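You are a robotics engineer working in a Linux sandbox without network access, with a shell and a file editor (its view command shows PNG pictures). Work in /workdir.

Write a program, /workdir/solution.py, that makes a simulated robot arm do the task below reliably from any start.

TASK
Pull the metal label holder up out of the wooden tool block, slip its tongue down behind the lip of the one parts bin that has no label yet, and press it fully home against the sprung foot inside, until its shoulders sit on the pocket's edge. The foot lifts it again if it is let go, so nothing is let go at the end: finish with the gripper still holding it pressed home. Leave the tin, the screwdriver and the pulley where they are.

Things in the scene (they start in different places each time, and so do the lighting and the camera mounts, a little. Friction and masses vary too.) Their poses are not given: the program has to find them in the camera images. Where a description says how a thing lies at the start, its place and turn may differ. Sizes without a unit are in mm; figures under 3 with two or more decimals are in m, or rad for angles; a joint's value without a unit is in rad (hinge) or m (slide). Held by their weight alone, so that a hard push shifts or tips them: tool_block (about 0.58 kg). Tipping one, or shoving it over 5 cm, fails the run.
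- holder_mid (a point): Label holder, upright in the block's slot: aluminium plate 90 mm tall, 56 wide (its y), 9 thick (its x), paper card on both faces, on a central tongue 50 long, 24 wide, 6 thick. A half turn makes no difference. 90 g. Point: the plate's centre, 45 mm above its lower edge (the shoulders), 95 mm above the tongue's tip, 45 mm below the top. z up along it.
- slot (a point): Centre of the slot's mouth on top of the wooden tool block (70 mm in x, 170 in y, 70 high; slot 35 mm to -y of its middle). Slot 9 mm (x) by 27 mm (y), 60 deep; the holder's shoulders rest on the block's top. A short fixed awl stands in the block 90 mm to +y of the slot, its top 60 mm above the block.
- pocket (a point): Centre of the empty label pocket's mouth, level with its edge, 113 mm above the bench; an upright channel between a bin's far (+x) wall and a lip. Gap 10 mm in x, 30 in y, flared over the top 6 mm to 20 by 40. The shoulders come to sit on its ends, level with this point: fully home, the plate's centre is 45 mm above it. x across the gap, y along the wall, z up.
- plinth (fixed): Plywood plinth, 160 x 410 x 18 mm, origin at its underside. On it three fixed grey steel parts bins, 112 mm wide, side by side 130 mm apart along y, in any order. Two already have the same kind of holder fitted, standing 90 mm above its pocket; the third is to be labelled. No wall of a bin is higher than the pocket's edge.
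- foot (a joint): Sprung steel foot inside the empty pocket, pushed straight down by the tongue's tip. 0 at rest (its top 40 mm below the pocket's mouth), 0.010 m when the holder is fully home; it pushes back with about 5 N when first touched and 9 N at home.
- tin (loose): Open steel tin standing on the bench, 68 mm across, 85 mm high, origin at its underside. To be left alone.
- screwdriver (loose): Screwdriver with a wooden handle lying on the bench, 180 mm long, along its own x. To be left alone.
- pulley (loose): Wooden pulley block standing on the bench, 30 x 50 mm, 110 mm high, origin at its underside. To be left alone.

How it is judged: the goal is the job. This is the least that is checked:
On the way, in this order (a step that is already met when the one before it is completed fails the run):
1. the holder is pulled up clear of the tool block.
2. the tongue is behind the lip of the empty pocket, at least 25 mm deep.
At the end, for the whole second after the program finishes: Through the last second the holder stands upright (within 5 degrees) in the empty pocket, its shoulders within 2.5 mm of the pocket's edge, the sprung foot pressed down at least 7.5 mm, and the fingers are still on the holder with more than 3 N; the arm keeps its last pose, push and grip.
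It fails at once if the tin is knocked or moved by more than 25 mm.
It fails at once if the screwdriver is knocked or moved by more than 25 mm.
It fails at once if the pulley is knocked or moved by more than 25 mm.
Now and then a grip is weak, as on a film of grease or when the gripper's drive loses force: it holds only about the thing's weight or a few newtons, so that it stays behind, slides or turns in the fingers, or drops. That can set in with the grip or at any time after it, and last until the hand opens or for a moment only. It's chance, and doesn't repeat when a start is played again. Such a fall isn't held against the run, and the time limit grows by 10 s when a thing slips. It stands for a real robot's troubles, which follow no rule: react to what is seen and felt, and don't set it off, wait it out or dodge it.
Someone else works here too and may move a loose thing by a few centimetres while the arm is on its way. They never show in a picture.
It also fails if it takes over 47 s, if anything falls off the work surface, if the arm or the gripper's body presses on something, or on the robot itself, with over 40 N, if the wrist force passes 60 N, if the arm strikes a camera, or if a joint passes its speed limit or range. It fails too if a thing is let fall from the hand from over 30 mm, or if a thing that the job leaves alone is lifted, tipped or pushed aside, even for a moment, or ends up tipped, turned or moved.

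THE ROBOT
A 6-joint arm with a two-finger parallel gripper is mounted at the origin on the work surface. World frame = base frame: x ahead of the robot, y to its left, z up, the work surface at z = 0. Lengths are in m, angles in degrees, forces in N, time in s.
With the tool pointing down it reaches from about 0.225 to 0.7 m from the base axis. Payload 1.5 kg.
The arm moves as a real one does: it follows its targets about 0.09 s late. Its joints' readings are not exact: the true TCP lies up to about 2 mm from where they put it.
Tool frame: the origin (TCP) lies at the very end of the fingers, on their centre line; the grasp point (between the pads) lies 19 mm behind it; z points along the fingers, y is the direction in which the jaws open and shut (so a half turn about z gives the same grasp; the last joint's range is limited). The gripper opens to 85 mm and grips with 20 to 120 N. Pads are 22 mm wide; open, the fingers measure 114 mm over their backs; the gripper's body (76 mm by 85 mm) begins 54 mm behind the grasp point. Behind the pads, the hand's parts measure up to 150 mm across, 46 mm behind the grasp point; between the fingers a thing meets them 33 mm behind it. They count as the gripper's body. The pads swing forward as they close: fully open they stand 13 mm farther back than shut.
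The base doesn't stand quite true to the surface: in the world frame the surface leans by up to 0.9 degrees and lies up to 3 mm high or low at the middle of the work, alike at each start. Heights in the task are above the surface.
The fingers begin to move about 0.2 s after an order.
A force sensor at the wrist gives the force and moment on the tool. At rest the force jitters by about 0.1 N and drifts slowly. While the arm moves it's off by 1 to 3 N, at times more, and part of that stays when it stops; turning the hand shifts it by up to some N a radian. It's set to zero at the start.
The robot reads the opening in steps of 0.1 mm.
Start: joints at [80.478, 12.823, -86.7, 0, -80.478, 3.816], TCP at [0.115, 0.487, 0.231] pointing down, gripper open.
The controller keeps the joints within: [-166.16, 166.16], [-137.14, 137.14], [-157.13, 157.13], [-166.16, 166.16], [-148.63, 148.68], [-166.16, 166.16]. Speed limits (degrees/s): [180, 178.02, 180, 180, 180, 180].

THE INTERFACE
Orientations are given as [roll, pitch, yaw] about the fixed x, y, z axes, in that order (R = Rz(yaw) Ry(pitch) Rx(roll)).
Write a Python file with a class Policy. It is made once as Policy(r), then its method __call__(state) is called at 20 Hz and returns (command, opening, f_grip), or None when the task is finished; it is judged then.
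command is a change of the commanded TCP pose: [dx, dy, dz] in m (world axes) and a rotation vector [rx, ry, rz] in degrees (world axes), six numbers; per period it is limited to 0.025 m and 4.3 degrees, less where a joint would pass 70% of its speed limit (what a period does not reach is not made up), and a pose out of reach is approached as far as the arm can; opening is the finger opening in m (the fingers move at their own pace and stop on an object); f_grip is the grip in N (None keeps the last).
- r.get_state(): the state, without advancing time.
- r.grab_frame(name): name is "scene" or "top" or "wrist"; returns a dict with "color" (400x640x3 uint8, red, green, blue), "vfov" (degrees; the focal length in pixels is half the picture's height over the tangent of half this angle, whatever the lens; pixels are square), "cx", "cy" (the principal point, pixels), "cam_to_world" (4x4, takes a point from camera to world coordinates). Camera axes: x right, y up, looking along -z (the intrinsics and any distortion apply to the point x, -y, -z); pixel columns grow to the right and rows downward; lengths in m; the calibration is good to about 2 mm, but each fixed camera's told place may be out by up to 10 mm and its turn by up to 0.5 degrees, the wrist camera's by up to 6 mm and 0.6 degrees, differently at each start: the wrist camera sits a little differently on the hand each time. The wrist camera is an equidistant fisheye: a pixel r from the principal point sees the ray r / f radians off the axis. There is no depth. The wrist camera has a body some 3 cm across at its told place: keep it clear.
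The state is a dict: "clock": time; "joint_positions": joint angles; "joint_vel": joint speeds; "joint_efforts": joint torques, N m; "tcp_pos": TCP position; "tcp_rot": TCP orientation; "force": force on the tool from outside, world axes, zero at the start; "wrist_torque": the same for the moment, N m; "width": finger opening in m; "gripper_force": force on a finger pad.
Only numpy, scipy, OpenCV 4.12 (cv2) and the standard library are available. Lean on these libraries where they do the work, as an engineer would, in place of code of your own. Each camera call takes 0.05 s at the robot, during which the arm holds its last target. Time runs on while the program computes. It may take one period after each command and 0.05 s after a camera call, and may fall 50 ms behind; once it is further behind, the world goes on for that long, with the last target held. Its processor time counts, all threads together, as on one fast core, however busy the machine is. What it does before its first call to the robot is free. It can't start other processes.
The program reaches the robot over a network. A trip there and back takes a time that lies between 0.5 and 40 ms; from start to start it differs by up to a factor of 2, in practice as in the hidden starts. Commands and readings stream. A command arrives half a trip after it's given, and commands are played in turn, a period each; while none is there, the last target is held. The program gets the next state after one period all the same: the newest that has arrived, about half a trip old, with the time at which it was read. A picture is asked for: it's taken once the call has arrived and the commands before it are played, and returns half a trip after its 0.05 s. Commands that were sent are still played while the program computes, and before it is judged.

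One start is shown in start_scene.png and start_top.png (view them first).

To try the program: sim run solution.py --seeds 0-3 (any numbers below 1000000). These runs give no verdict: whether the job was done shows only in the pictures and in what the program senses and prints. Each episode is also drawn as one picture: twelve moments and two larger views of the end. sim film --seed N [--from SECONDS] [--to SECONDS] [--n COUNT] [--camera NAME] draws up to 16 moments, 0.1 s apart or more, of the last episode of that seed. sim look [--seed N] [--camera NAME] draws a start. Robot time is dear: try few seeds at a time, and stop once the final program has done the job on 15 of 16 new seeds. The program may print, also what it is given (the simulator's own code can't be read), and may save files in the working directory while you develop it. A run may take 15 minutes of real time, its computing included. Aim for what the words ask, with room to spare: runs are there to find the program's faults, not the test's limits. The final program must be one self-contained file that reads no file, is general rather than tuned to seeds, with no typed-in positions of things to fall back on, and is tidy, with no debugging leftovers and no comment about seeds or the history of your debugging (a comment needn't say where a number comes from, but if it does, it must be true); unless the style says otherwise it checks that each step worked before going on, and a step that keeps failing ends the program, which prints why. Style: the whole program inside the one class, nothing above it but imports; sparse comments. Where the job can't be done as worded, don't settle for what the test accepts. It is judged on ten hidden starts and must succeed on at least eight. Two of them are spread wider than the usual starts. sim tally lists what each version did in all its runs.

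```bash
cd /workdir; ls -la; sim --help; sim run --help; sim look --help; sim film --help; nproc; python3 -V
```

View /workdir/start_scene.png

View /workdir/start_top.png

```text
total 720
drwxr-xr-x  3 agent agent   4096 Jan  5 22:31 .
drwxr-xr-x 23 root  root    4096 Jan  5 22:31 ..
drwxr-xr-x  2 agent agent   4096 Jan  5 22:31 pics
-rw-r--r--  1 agent agent 379534 Jan  1  1970 start_scene.png
-rw-r--r--  1 agent agent 343125 Jan  1  1970 start_top.png
usage: sim [-h] {run,look,film,tally} ...

positional arguments:
  {run,look,film,tally}

options:
  -h, --help            show this help message and exit
usage: sim run [-h] [--seeds SEEDS] [--film] program

positional arguments:
  program

options:
  -h, --help     show this help message and exit
  --seeds SEEDS
  --film
usage: sim look [-h] [--seed SEED] [--camera CAMERA]

options:
  -h, --help       show this help message and exit
  --seed SEED
  --camera CAMERA
usage: sim film [-h] [--seed SEED] [--from START] [--to STOP] [--n N]
                [--camera CAMERA]

options:
  -h, --help       show this help message and exit
  --seed SEED
  --from START
  --to STOP
  --n N
  --camera CAMERA
4
Python 3.13.15
```

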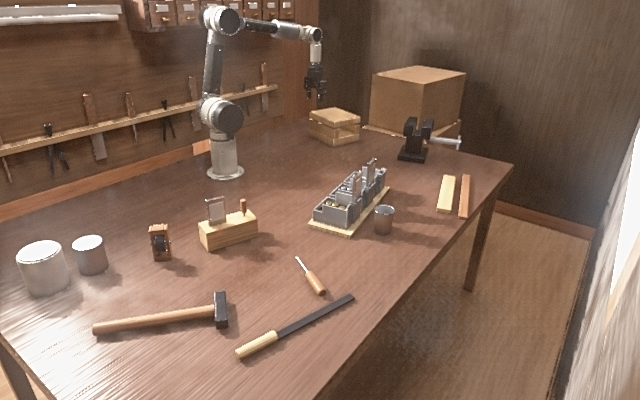

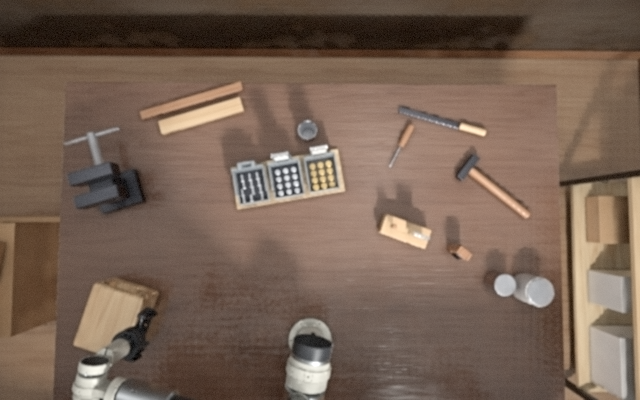

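```bash
cd /workdir; mkdir -p d; cat > probe.py <<'E'
import numpy as np, pickle, os, time
class Policy:
    def __init__(s,r):
        s.r=r
    def __call__(s,st):
        f={n:s.r.grab_frame(n) for n in ("scene","top","wrist")}
        np.set_printoptions(precision=4,suppress=True)
        print(st)
        for n in f: print(n,{k:v for k,v in f[n].items() if k!='color'})
        pickle.dump((st,f),open('d/start_%d.pkl'%(time.time()*1000),'wb'))
        return None
E
time sim run probe.py --seeds 0; ls d pics; for s in 1 2 3 4 5 6 7 8; do sim look --seed $s --camera top; done; sim look --seed 0 --camera wrist; sim tally
```

```text
seed 0: ran (1.54 s)
  peaks (forces smoothed over 0.04 s; joint_speed as a share of its limit): {'wrist_N': 0.02, 'joint_speed': 0.0}
  printed:
    {'clock': 0.0, 'joint_positions': array([ 80.4777,  12.8547, -86.7385,   0.0065, -80.4777,   3.8156]), 'joint_vel': array([ 0.0949, -0.0547, -0.2054, -0.0418, -0.1005,  0.0091]), 'joint_efforts': array([  0.0119, -24.9781,  12.7214,  -0.6371,  -0.0024,   0.0214]), 'tcp_pos': array([0.1153, 0.4862, 0.2307]), 'tcp_rot': array([-179.9983,    0.0712,   76.6609]), 'force': array([0., 0., 0.]), 'wrist_torque': array([-0.    , -0.0006,  0.0004]), 'gripper_force': 0.0, 'width': 0.085455}
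    scene {'vfov': 51.97530709756998, 'cx': 321.782350739145, 'cy': 194.22335312720043, 'cam_to_world': array([[ 0.8066, -0.2645,  0.5286,  1.2916],
           [ 0.5911,  0.3609, -0.7214, -1.0949],
           [ 0.0001,  0.8943,  0.4475,  0.7399],
           [ 0.    ,  0.    ,  0.    ,  1.    ]])}
    top {'vfov': 55.883229785755724, 'cx': 320.58371855508994, 'cy': 197.31909683493208, 'cam_to_world': array([[ 0.0083,  0.9972, -0.0743,  0.4406],
           [-1.    ,  0.0086,  0.0043, -0.0466],
           [ 0.0049,  0.0742,  0.9972,  1.4266],
           [ 0.    ,  0.    ,  0.    ,  1.    ]])}
    wrist {'vfov': 57.75593393536021, 'cx': 319.2800830681681, 'cy': 207.09674074686947, 'cam_to_world': array([[ 0.9731,  0.2225,  0.0598,  0.1311],
           [-0.2304,  0.9379,  0.2594,  0.5513],
           [ 0.0017, -0.2662,  0.9639,  0.3724],
           [ 0.    ,  0.    ,  0.    ,  1.    ]])}
1 run
d:
start_1799188315505.pkl

pics:
picture: /workdir/pics/look_1.png
picture: /workdir/pics/look_2.png
picture: /workdir/pics/look_3.png
picture: /workdir/pics/look_4.png
picture: /workdir/pics/look_5.png
picture: /workdir/pics/look_6.png
picture: /workdir/pics/look_7.png
picture: /workdir/pics/look_8.png
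picture: /workdir/pics/look_9.png
version 1, probe.py: 1 runs, on seeds 0; peak wrist force 0 N, highest fall 0 mm, largest shift of a thing to be left alone 0 mm
The program as it stands hasn't run.

real	0m2.545s
user	0m0.016s
sys	0m0.016s
```

```bash
cd /workdir; python3 -c "
import cv2,numpy as np
ims=[cv2.resize(cv2.imread(f'pics/look_{i}.png')[80:330,150:550],None,fx=2,fy=2,interpolation=cv2.INTER_CUBIC) for i in range(1,9)]
cv2.imwrite('m.png',np.vstack([np.hstack(ims[i:i+2]) for i in range(0,8,2)]))"
```

View /workdir/m.png

View /workdir/pics/look_9.png

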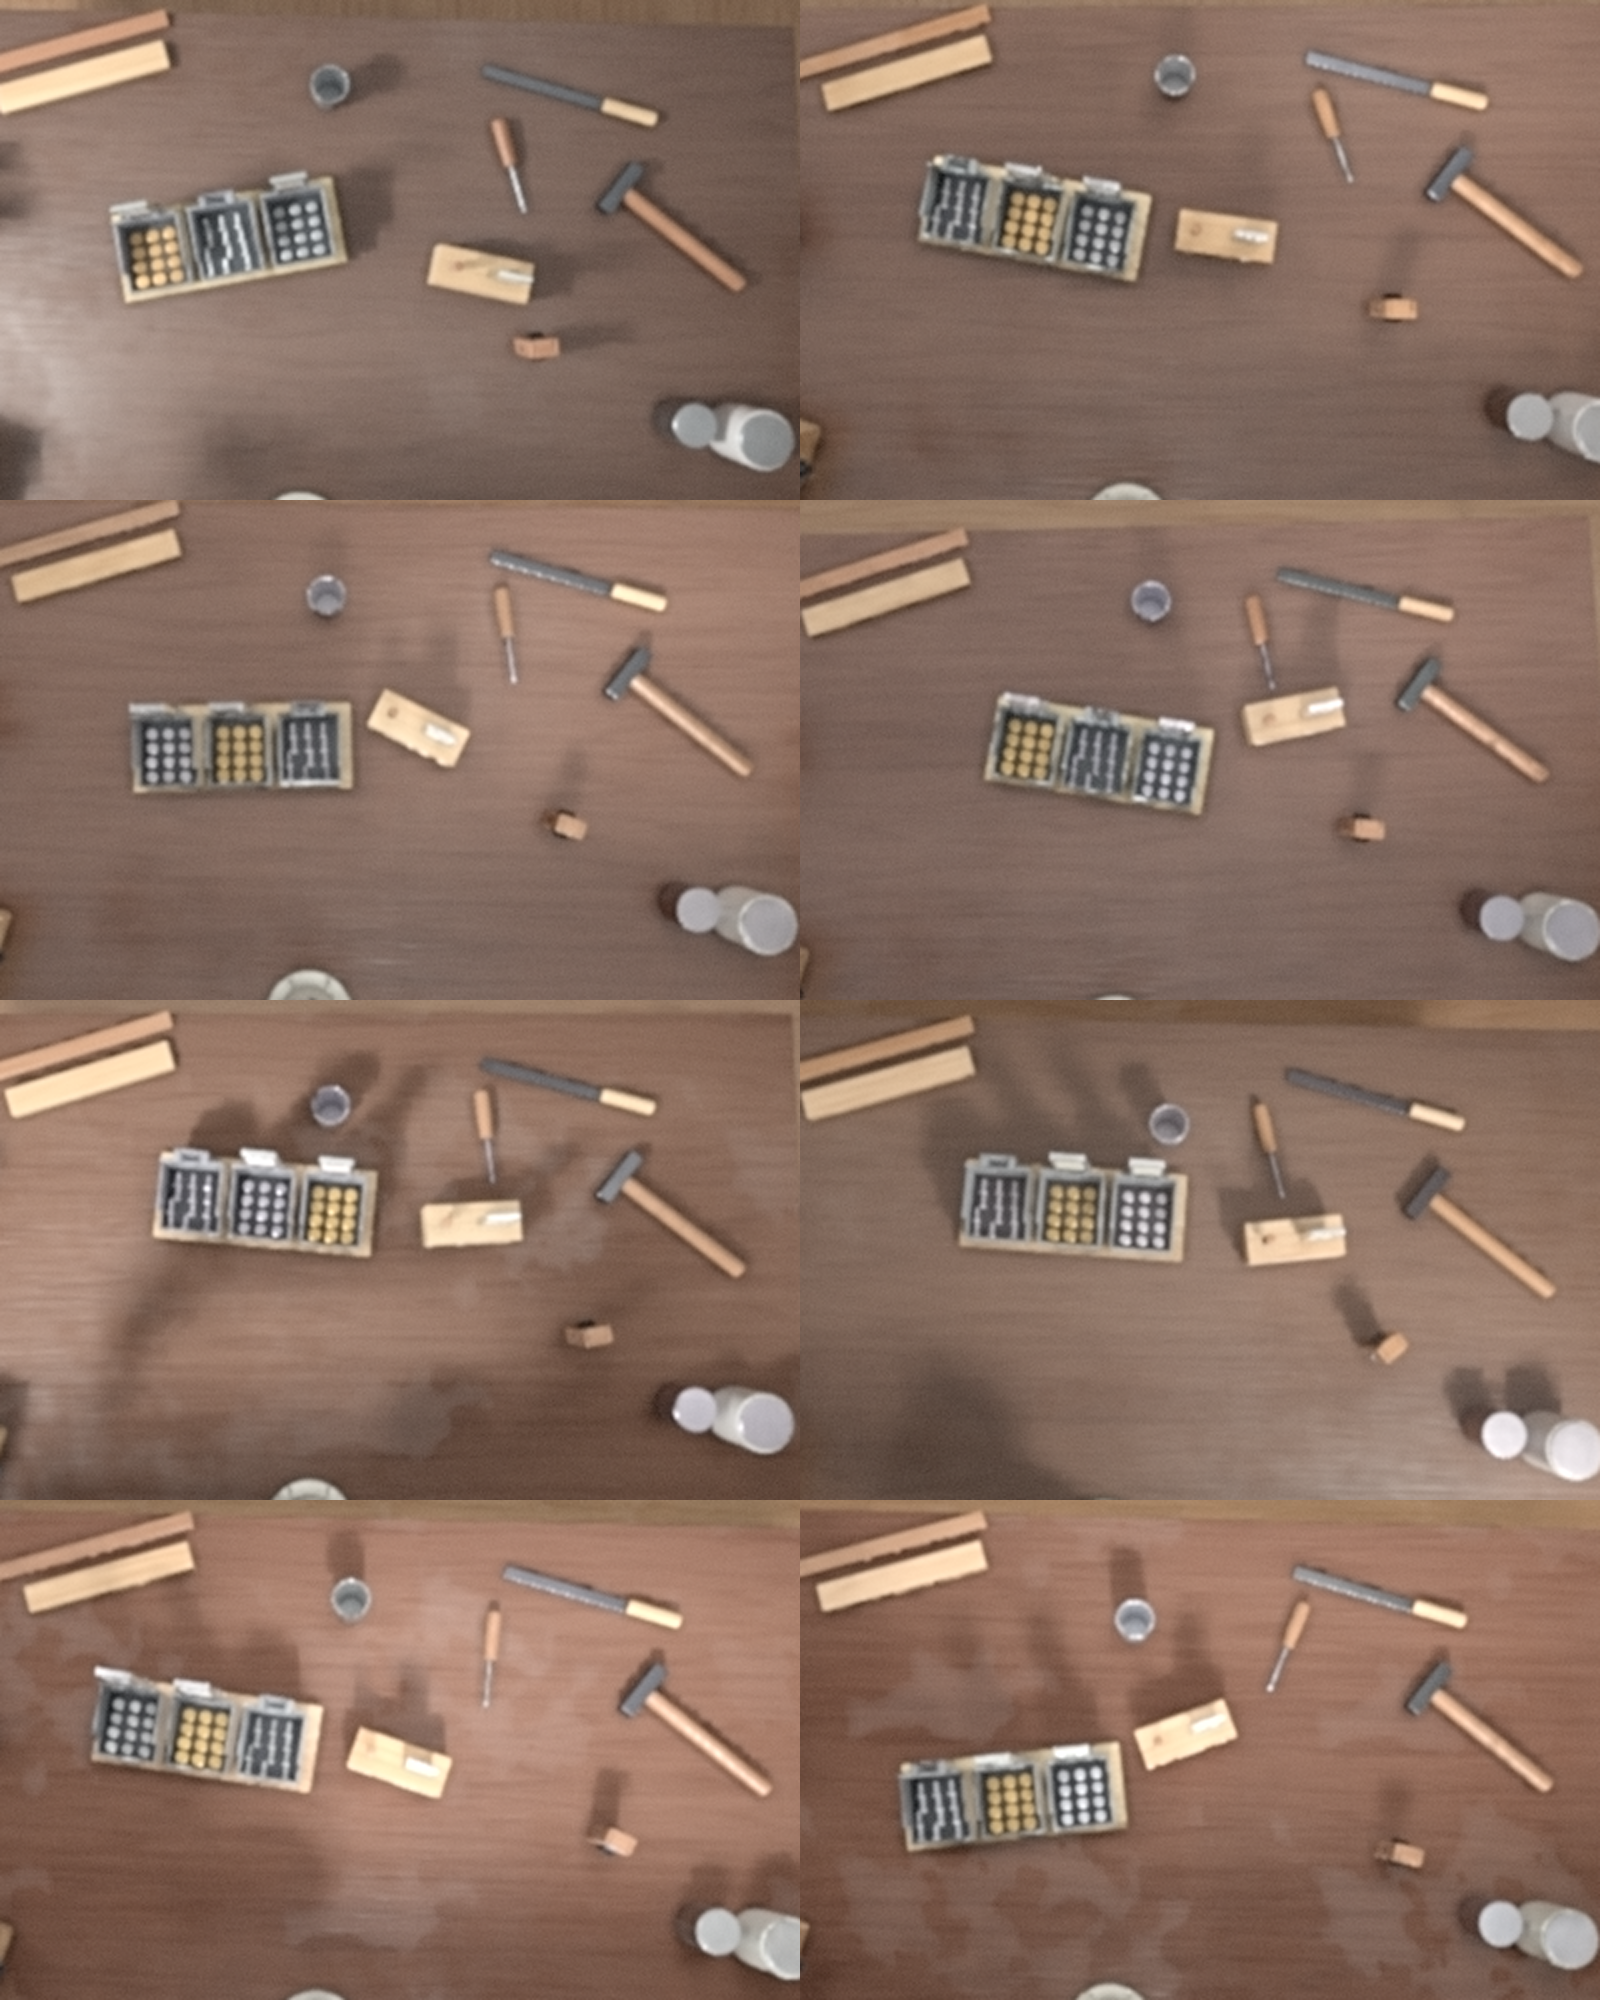

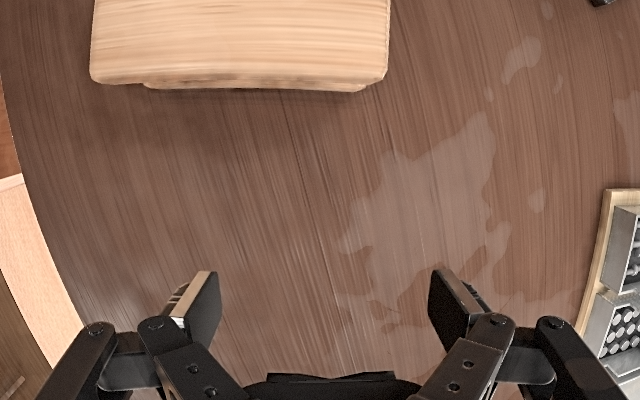

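```bash
cd /workdir; cat > u.py <<'E'
import numpy as np,pickle,glob,cv2
from scipy.spatial.transform import Rotation as Ro
np.set_printoptions(precision=4,suppress=True,linewidth=150)
def back(f,u,v,z,fish=False):
    F=200/np.tan(np.radians(f['vfov']/2));x=(u-f['cx'])/F;y=(v-f['cy'])/F
    if fish:
        r=np.hypot(x,y);k=np.tan(r)/r;x*=k;y*=k
    T=f['cam_to_world'];d=T[:3,:3]@[x,-y,-1];return T[:3,3]+d*(z-T[2,3])/d[2]
E
python3 -c "
from u import *
st,f=pickle.load(open(glob.glob('d/start*')[0],'rb'));t=f['top']
for p in [(247,165,.113),(280,155,.203),(319,148,.203),(422,236,.16),(310,335,0),(237,209,.018),(345,190,.018)]: print(back(t,*p))
T=np.eye(4);T[:3,:3]=Ro.from_euler('xyz',st['tcp_rot'],degrees=True).as_matrix();T[:3,3]=st['tcp_pos']
print(np.linalg.inv(T)@f['wrist']['cam_to_world'])
"
```

```text
[0.65   0.2071 0.113 ]
[0.6697 0.0824 0.203 ]
[ 0.6942 -0.0453  0.203 ]
[ 0.408  -0.3926  0.16  ]
[ 0.0366 -0.0179  0.    ]
[0.4991 0.259  0.018 ]
[ 0.5738 -0.1441  0.018 ]
[[ 0.0004  0.9642  0.265   0.0667]
 [ 1.      0.0001 -0.0017  0.0004]
 [-0.0017  0.265  -0.9642 -0.1418]
 [ 0.      0.      0.      1.    ]]
```

```bash
cd /workdir; cat > probe.py <<'E'
import numpy as np, pickle, os, time
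from scipy.spatial.transform import Rotation as Ro
class Policy:
    def __init__(s,r):
        s.r=r; s.g=s.run(); s.log=[]; s.fr=[]
    def __call__(s,st):
        s.st=st; s.log.append(st)
        return next(s.g,None)
    def move(s,p,yaw,pitch=0,v=.3):
        R=Ro.from_euler('xyz',[180,pitch,yaw],degrees=True)
        dp=np.array(p)-s.p; dr=(R*s.R.inv()).as_rotvec(degrees=True)
        n=int(max(np.linalg.norm(dp)/v,np.linalg.norm(dr)/45,.5)*20)
        u=(1-np.cos(np.linspace(0,np.pi,n+1)))/2
        for a in np.diff(u): yield np.r_[dp*a,dr*a],.085,40
        s.p=np.array(p);s.R=R
        for i in range(6): yield np.zeros(6),.085,40
        s.fr.append((s.st,s.r.grab_frame('wrist')))
        print(p,s.st['clock'],s.st['tcp_pos'],s.st['tcp_rot'],s.st['joint_positions'],s.st['force'])
    def run(s):
        np.set_printoptions(precision=4,suppress=True,linewidth=200)
        s.p=s.st['tcp_pos'].copy(); s.R=Ro.from_euler('xyz',s.st['tcp_rot'],degrees=True)
        yield from s.move([.45,.3,.28],12)
        yield from s.move([.58,.07,.27],12)
        yield from s.move([.60,.2,.25],12)
        yield from s.move([.62,.2,.17],12)
        yield from s.move([.65,.207,.24],12)
        yield from s.move([.60,.2,.28],12)
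        yield from s.move([.40,-.39,.28],-15)
        yield from s.move([.40,-.39,.19],-15)
        yield from s.move([.40,-.39,.2],-105)
        yield from s.move([.6,-.2,.25],0)
        yield from s.move([.74,-.2,.25],0,v=.1)
        pickle.dump((s.log,s.fr),open('d/tour.pkl','wb'))
E
sim run probe.py --seeds 0; python3 -c "
from u import *
l,fr=pickle.load(open('d/tour.pkl','rb'))
ims=[fr[i][1]['color'][...,::-1] for i in (0,1,2,3,4,6,7,8)]
cv2.imwrite('m.png',np.vstack([np.hstack(ims[i:i+2]) for i in range(0,8,2)]))"
```

View /workdir/m.png

```text
seed 0: ran (18.0 s)
  peaks (forces smoothed over 0.04 s; joint_speed as a share of its limit): {'wrist_N': 2.07, 'joint_speed': 0.7}
  printed:
    [0.45, 0.3, 0.28] 1.6833 [0.4495 0.3001 0.2808] [-179.9489   -0.0932   12.0057] [ 37.2547  18.526  -72.9875   0.0065 -88.3804  25.2488] [ 6.8599 -6.2714 -0.0787]
    [0.58, 0.07, 0.27] 2.9167 [0.58   0.0696 0.2698] [-179.9935    0.0108   11.9037] [ 10.1081  26.2086 -64.3367   0.0062 -89.4657  -1.7957] [ 7.0306 -6.39   -0.0297]
    [0.6, 0.2, 0.25] 3.8 [0.5999 0.2009 0.2502] [-179.9884   -0.0336   12.088 ] [ 21.5282  35.2308 -54.0858   0.0059 -90.6483   9.4403] [ 7.0994 -6.7357 -0.1042]
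    [0.62, 0.2, 0.17] 4.6833 [0.6202 0.201  0.1717] [-179.9738   -0.1262   12.0028] [ 20.8804  39.7942 -57.7796   0.0064 -82.2974   8.8767] [ 6.6978 -6.7188  0.3924]
    [0.65, 0.207, 0.24] 5.5667 [0.6498 0.2072 0.2388] [-179.9943    0.0072   11.991 ] [ 20.4811  46.0953 -38.8152   0.0067 -95.0957   8.4908] [ 6.8861 -6.6436 -0.0584]
    [0.6, 0.2, 0.28] 6.45 [0.6007 0.1987 0.281 ] [179.9634  -0.0394  11.9069] [ 21.3363  35.5635 -49.4463  -0.0427 -94.9573   9.4256] [ 7.0023 -6.3441 -0.1425]
    [0.4, -0.39, 0.28] 8.875 [ 0.4003 -0.3892  0.2807] [179.9107  -0.0859 -14.9198] [-40.7506  21.5398 -69.126   -0.0429 -89.218  -25.8302] [  7.0831 -10.7039  -0.1703]
    [0.4, -0.39, 0.19] 9.7583 [ 0.4005 -0.3906  0.1918] [179.9112  -0.0866 -14.9839] [-40.8465  23.3852 -78.7584  -0.0431 -77.7397 -25.8535] [  7.0887 -10.8895   0.1913]
    [0.4, -0.39, 0.2] 12.1333 [ 0.3999 -0.3896  0.1992] [ 179.9881    0.0267 -105.0488] [-40.8467  23.0861 -78.1303   0.0192 -78.806   64.1984] [ -3.6023 -17.5683  -0.2192]
    [0.6, -0.2, 0.25] 14.8167 [ 0.5999 -0.2001  0.2513] [179.9827  -0.1359  -0.0374] [-15.4333  35.0792 -54.1552   0.0194 -90.63   -15.3956] [ 7.2004 -8.3105  0.0603]
    [0.74, -0.2, 0.25] 16.6 [ 0.7104 -0.1926  0.2403] [179.6741  -1.2611   0.0281] [ -12.561    68.5076    0.0236   -0.046  -110.2141  -12.6019] [ 7.2632 -8.4295  0.3959]
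seed 0 drawn, picture: /workdir/pics/film_2_0.png
1 run
```

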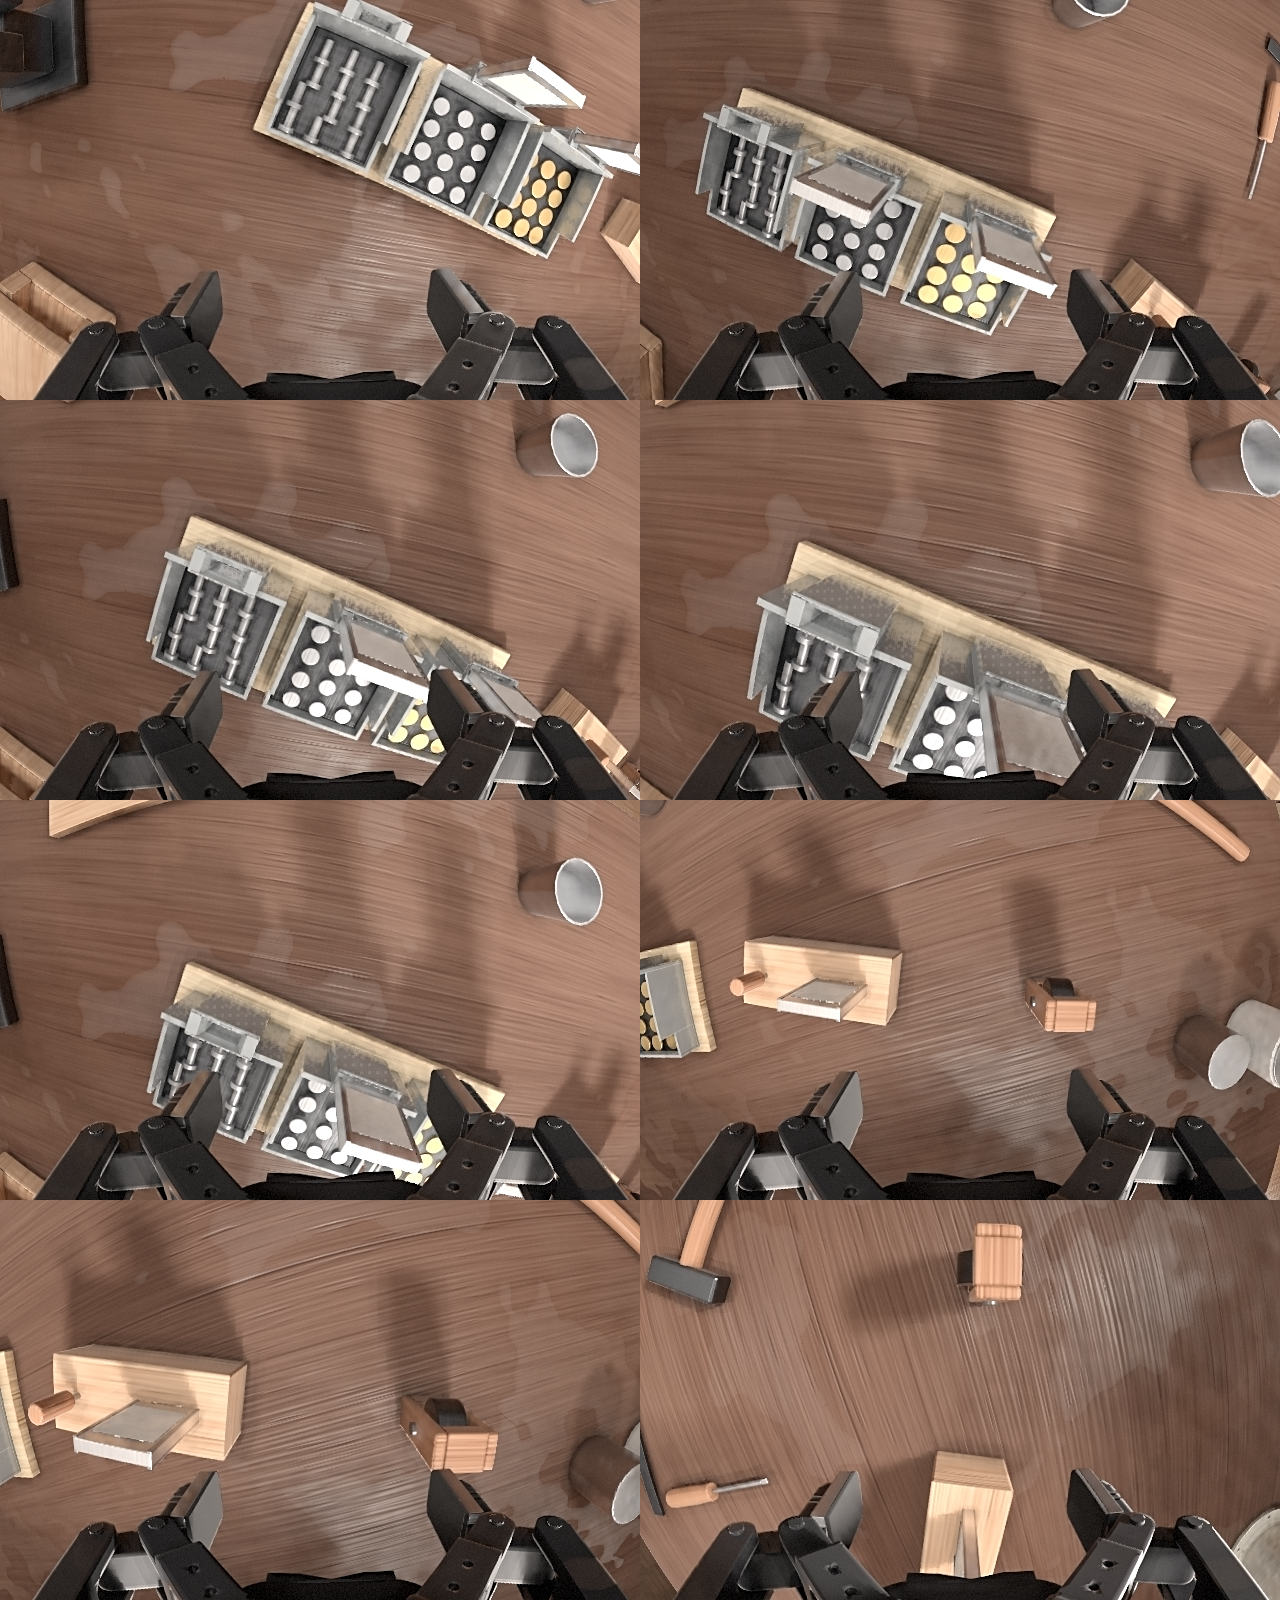

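```bash
cd /workdir; cat > probe0.py <<'E'
import numpy as np, pickle, os, time
class Policy:
    def __init__(s,r):
        s.r=r
    def __call__(s,st):
        f={n:s.r.grab_frame(n) for n in ("scene","top","wrist")}
        n='d/start_%d.pkl'%(time.time()*1e6);print(n)
        pickle.dump((st,f),open(n,'wb'))
E
python3 -c "
from u import *
st,f=pickle.load(open(glob.glob('d/start*')[0],'rb'));t=f['top']
l,fr=pickle.load(open('d/tour.pkl','rb'))
z=lambda im,x,y,k:cv2.resize(im[y:y+600//k,x:x+900//k,::-1],None,fx=k,fy=k,interpolation=cv2.INTER_CUBIC)
c=lambda i:fr[i][1]['color']
ims=[z(t['color'],200,100,3),z(c(3),100,140,5),z(c(2),140,120,5),z(c(0),250,0,3),z(c(7),20,130,4),z(c(5),150,80,3)]
cv2.imwrite('m.png',np.vstack([np.hstack(ims[i:i+2]) for i in range(0,6,2)]))
for s in l[:70:2]: print(round(s['clock'],2),s['tcp_pos'],s['tcp_rot'][2].round(1),s['force'],s['wrist_torque'])
"
```

View /workdir/m.png

```text
0.0 [0.1153 0.4862 0.2307] 76.7 [0. 0. 0.] [-0.     -0.0006  0.0004]
0.08 [0.1153 0.4862 0.2307] 76.7 [-0.1103 -0.1943  0.086 ] [-0.0022 -0.0064  0.0045]
0.18 [0.1174 0.4858 0.2314] 76.2 [-1.0388  1.037   0.1088] [ 0.0394  0.0691 -0.0017]
0.28 [0.1282 0.4812 0.2337] 74.1 [-0.0421 -0.5802 -0.1053] [ 0.0193  0.0468 -0.0058]
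0.38 [0.147  0.4708 0.2364] 70.5 [-0.9026  0.3889  0.9558] [ 0.021   0.0131 -0.0007]
0.48 [0.1723 0.4568 0.2403] 65.7 [ 1.4202 -0.3859  0.3417] [ 0.0057 -0.0178 -0.0056]
0.58 [0.2032 0.4398 0.245 ] 59.7 [ 0.0937 -0.3534 -0.7513] [-0.0067 -0.0465 -0.0172]
0.68 [0.2372 0.4187 0.2481] 53.1 [ 1.3481 -0.7722  0.0955] [-0.0479 -0.0943 -0.0146]
0.78 [0.2734 0.3969 0.2536] 45.9 [ 2.6704 -2.1425  0.2436] [-0.0718 -0.1268 -0.0304]
0.88 [0.3109 0.3765 0.2618] 38.7 [ 4.183  -3.5689 -0.3448] [-0.1106 -0.1727 -0.0288]
0.98 [0.3468 0.3567 0.2674] 31.8 [ 4.9967 -4.5685 -0.986 ] [-0.1417 -0.2136 -0.0515]
1.08 [0.3794 0.3385 0.272 ] 25.5 [ 6.4252 -3.5612  0.6037] [-0.1782 -0.2397 -0.0543]
1.18 [0.4072 0.3231 0.276 ] 20.1 [ 7.4752 -6.0452  0.173 ] [-0.2012 -0.2629 -0.0623]
1.28 [0.4287 0.3111 0.279 ] 16.0 [ 6.654  -6.1414  0.346 ] [-0.2271 -0.2748 -0.0658]
1.38 [0.4428 0.3033 0.2808] 13.3 [ 7.9024 -5.9043  0.2225] [-0.2448 -0.2867 -0.0727]
1.48 [0.449  0.3002 0.2812] 12.2 [ 7.551  -6.6369  0.2861] [-0.2447 -0.2695 -0.0723]
1.58 [0.4495 0.3    0.2808] 12.0 [ 7.1241 -6.3667  0.0414] [-0.228  -0.2393 -0.069 ]
1.68 [0.4495 0.3001 0.2808] 12.0 [ 6.8599 -6.2714 -0.0787] [-0.2244 -0.229  -0.0677]
1.87 [0.4498 0.3003 0.2807] 12.0 [ 6.9702 -6.133  -0.0208] [-0.2082 -0.2266 -0.0708]
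1.97 [0.4529 0.2956 0.2807] 12.2 [ 6.6316 -5.4144 -0.1468] [-0.1241 -0.1703 -0.0818]
2.07 [0.4643 0.2773 0.2807] 12.3 [ 6.6129 -5.6611 -0.3747] [-0.1364 -0.197  -0.0743]
2.17 [0.4818 0.2457 0.2806] 12.3 [ 6.1424 -5.4781  0.1921] [-0.1556 -0.2263 -0.0654]
2.27 [0.5019 0.2051 0.2773] 12.2 [ 6.4416 -5.5955  0.5171] [-0.2088 -0.1968 -0.0665]
2.37 [0.5261 0.1631 0.2751] 12.1 [ 6.3426 -6.4686 -0.4916] [-0.253  -0.2415 -0.0751]
2.47 [0.5497 0.1242 0.2736] 11.9 [ 7.5568 -6.739   0.1557] [-0.2688 -0.2767 -0.0732]
2.57 [0.5671 0.0929 0.2718] 11.8 [ 7.664  -7.9661  0.4096] [-0.3006 -0.294  -0.079 ]
2.67 [0.5776 0.0742 0.2703] 11.7 [ 7.7705 -7.9346 -0.2835] [-0.3254 -0.2926 -0.0766]
2.77 [0.5801 0.0696 0.2698] 11.8 [ 7.434 -6.629 -0.409] [-0.2594 -0.2618 -0.0738]
2.87 [0.58   0.0696 0.2698] 11.9 [ 6.8177 -6.6815  0.0573] [-0.2314 -0.2341 -0.0747]
3.05 [0.58   0.0696 0.2698] 11.9 [ 7.0488 -6.4833 -0.1345] [-0.2241 -0.2393 -0.0791]
3.15 [0.5803 0.0713 0.2703] 11.9 [ 6.8948 -8.3701 -0.1622] [-0.3528 -0.2128 -0.0704]
3.25 [0.5836 0.0893 0.2698] 11.7 [ 6.8454 -8.6986  0.9324] [-0.358  -0.2134 -0.077 ]
3.35 [0.5893 0.1245 0.2649] 11.7 [ 6.5409 -8.3661  0.4566] [-0.2658 -0.2247 -0.0758]
3.45 [0.5952 0.1641 0.2584] 12.0 [ 6.7814 -5.489   0.8626] [-0.147  -0.2467 -0.0683]
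3.55 [0.5992 0.1927 0.2528] 12.2 [ 7.6933 -4.9738 -0.9783] [-0.067  -0.2606 -0.0688]
```

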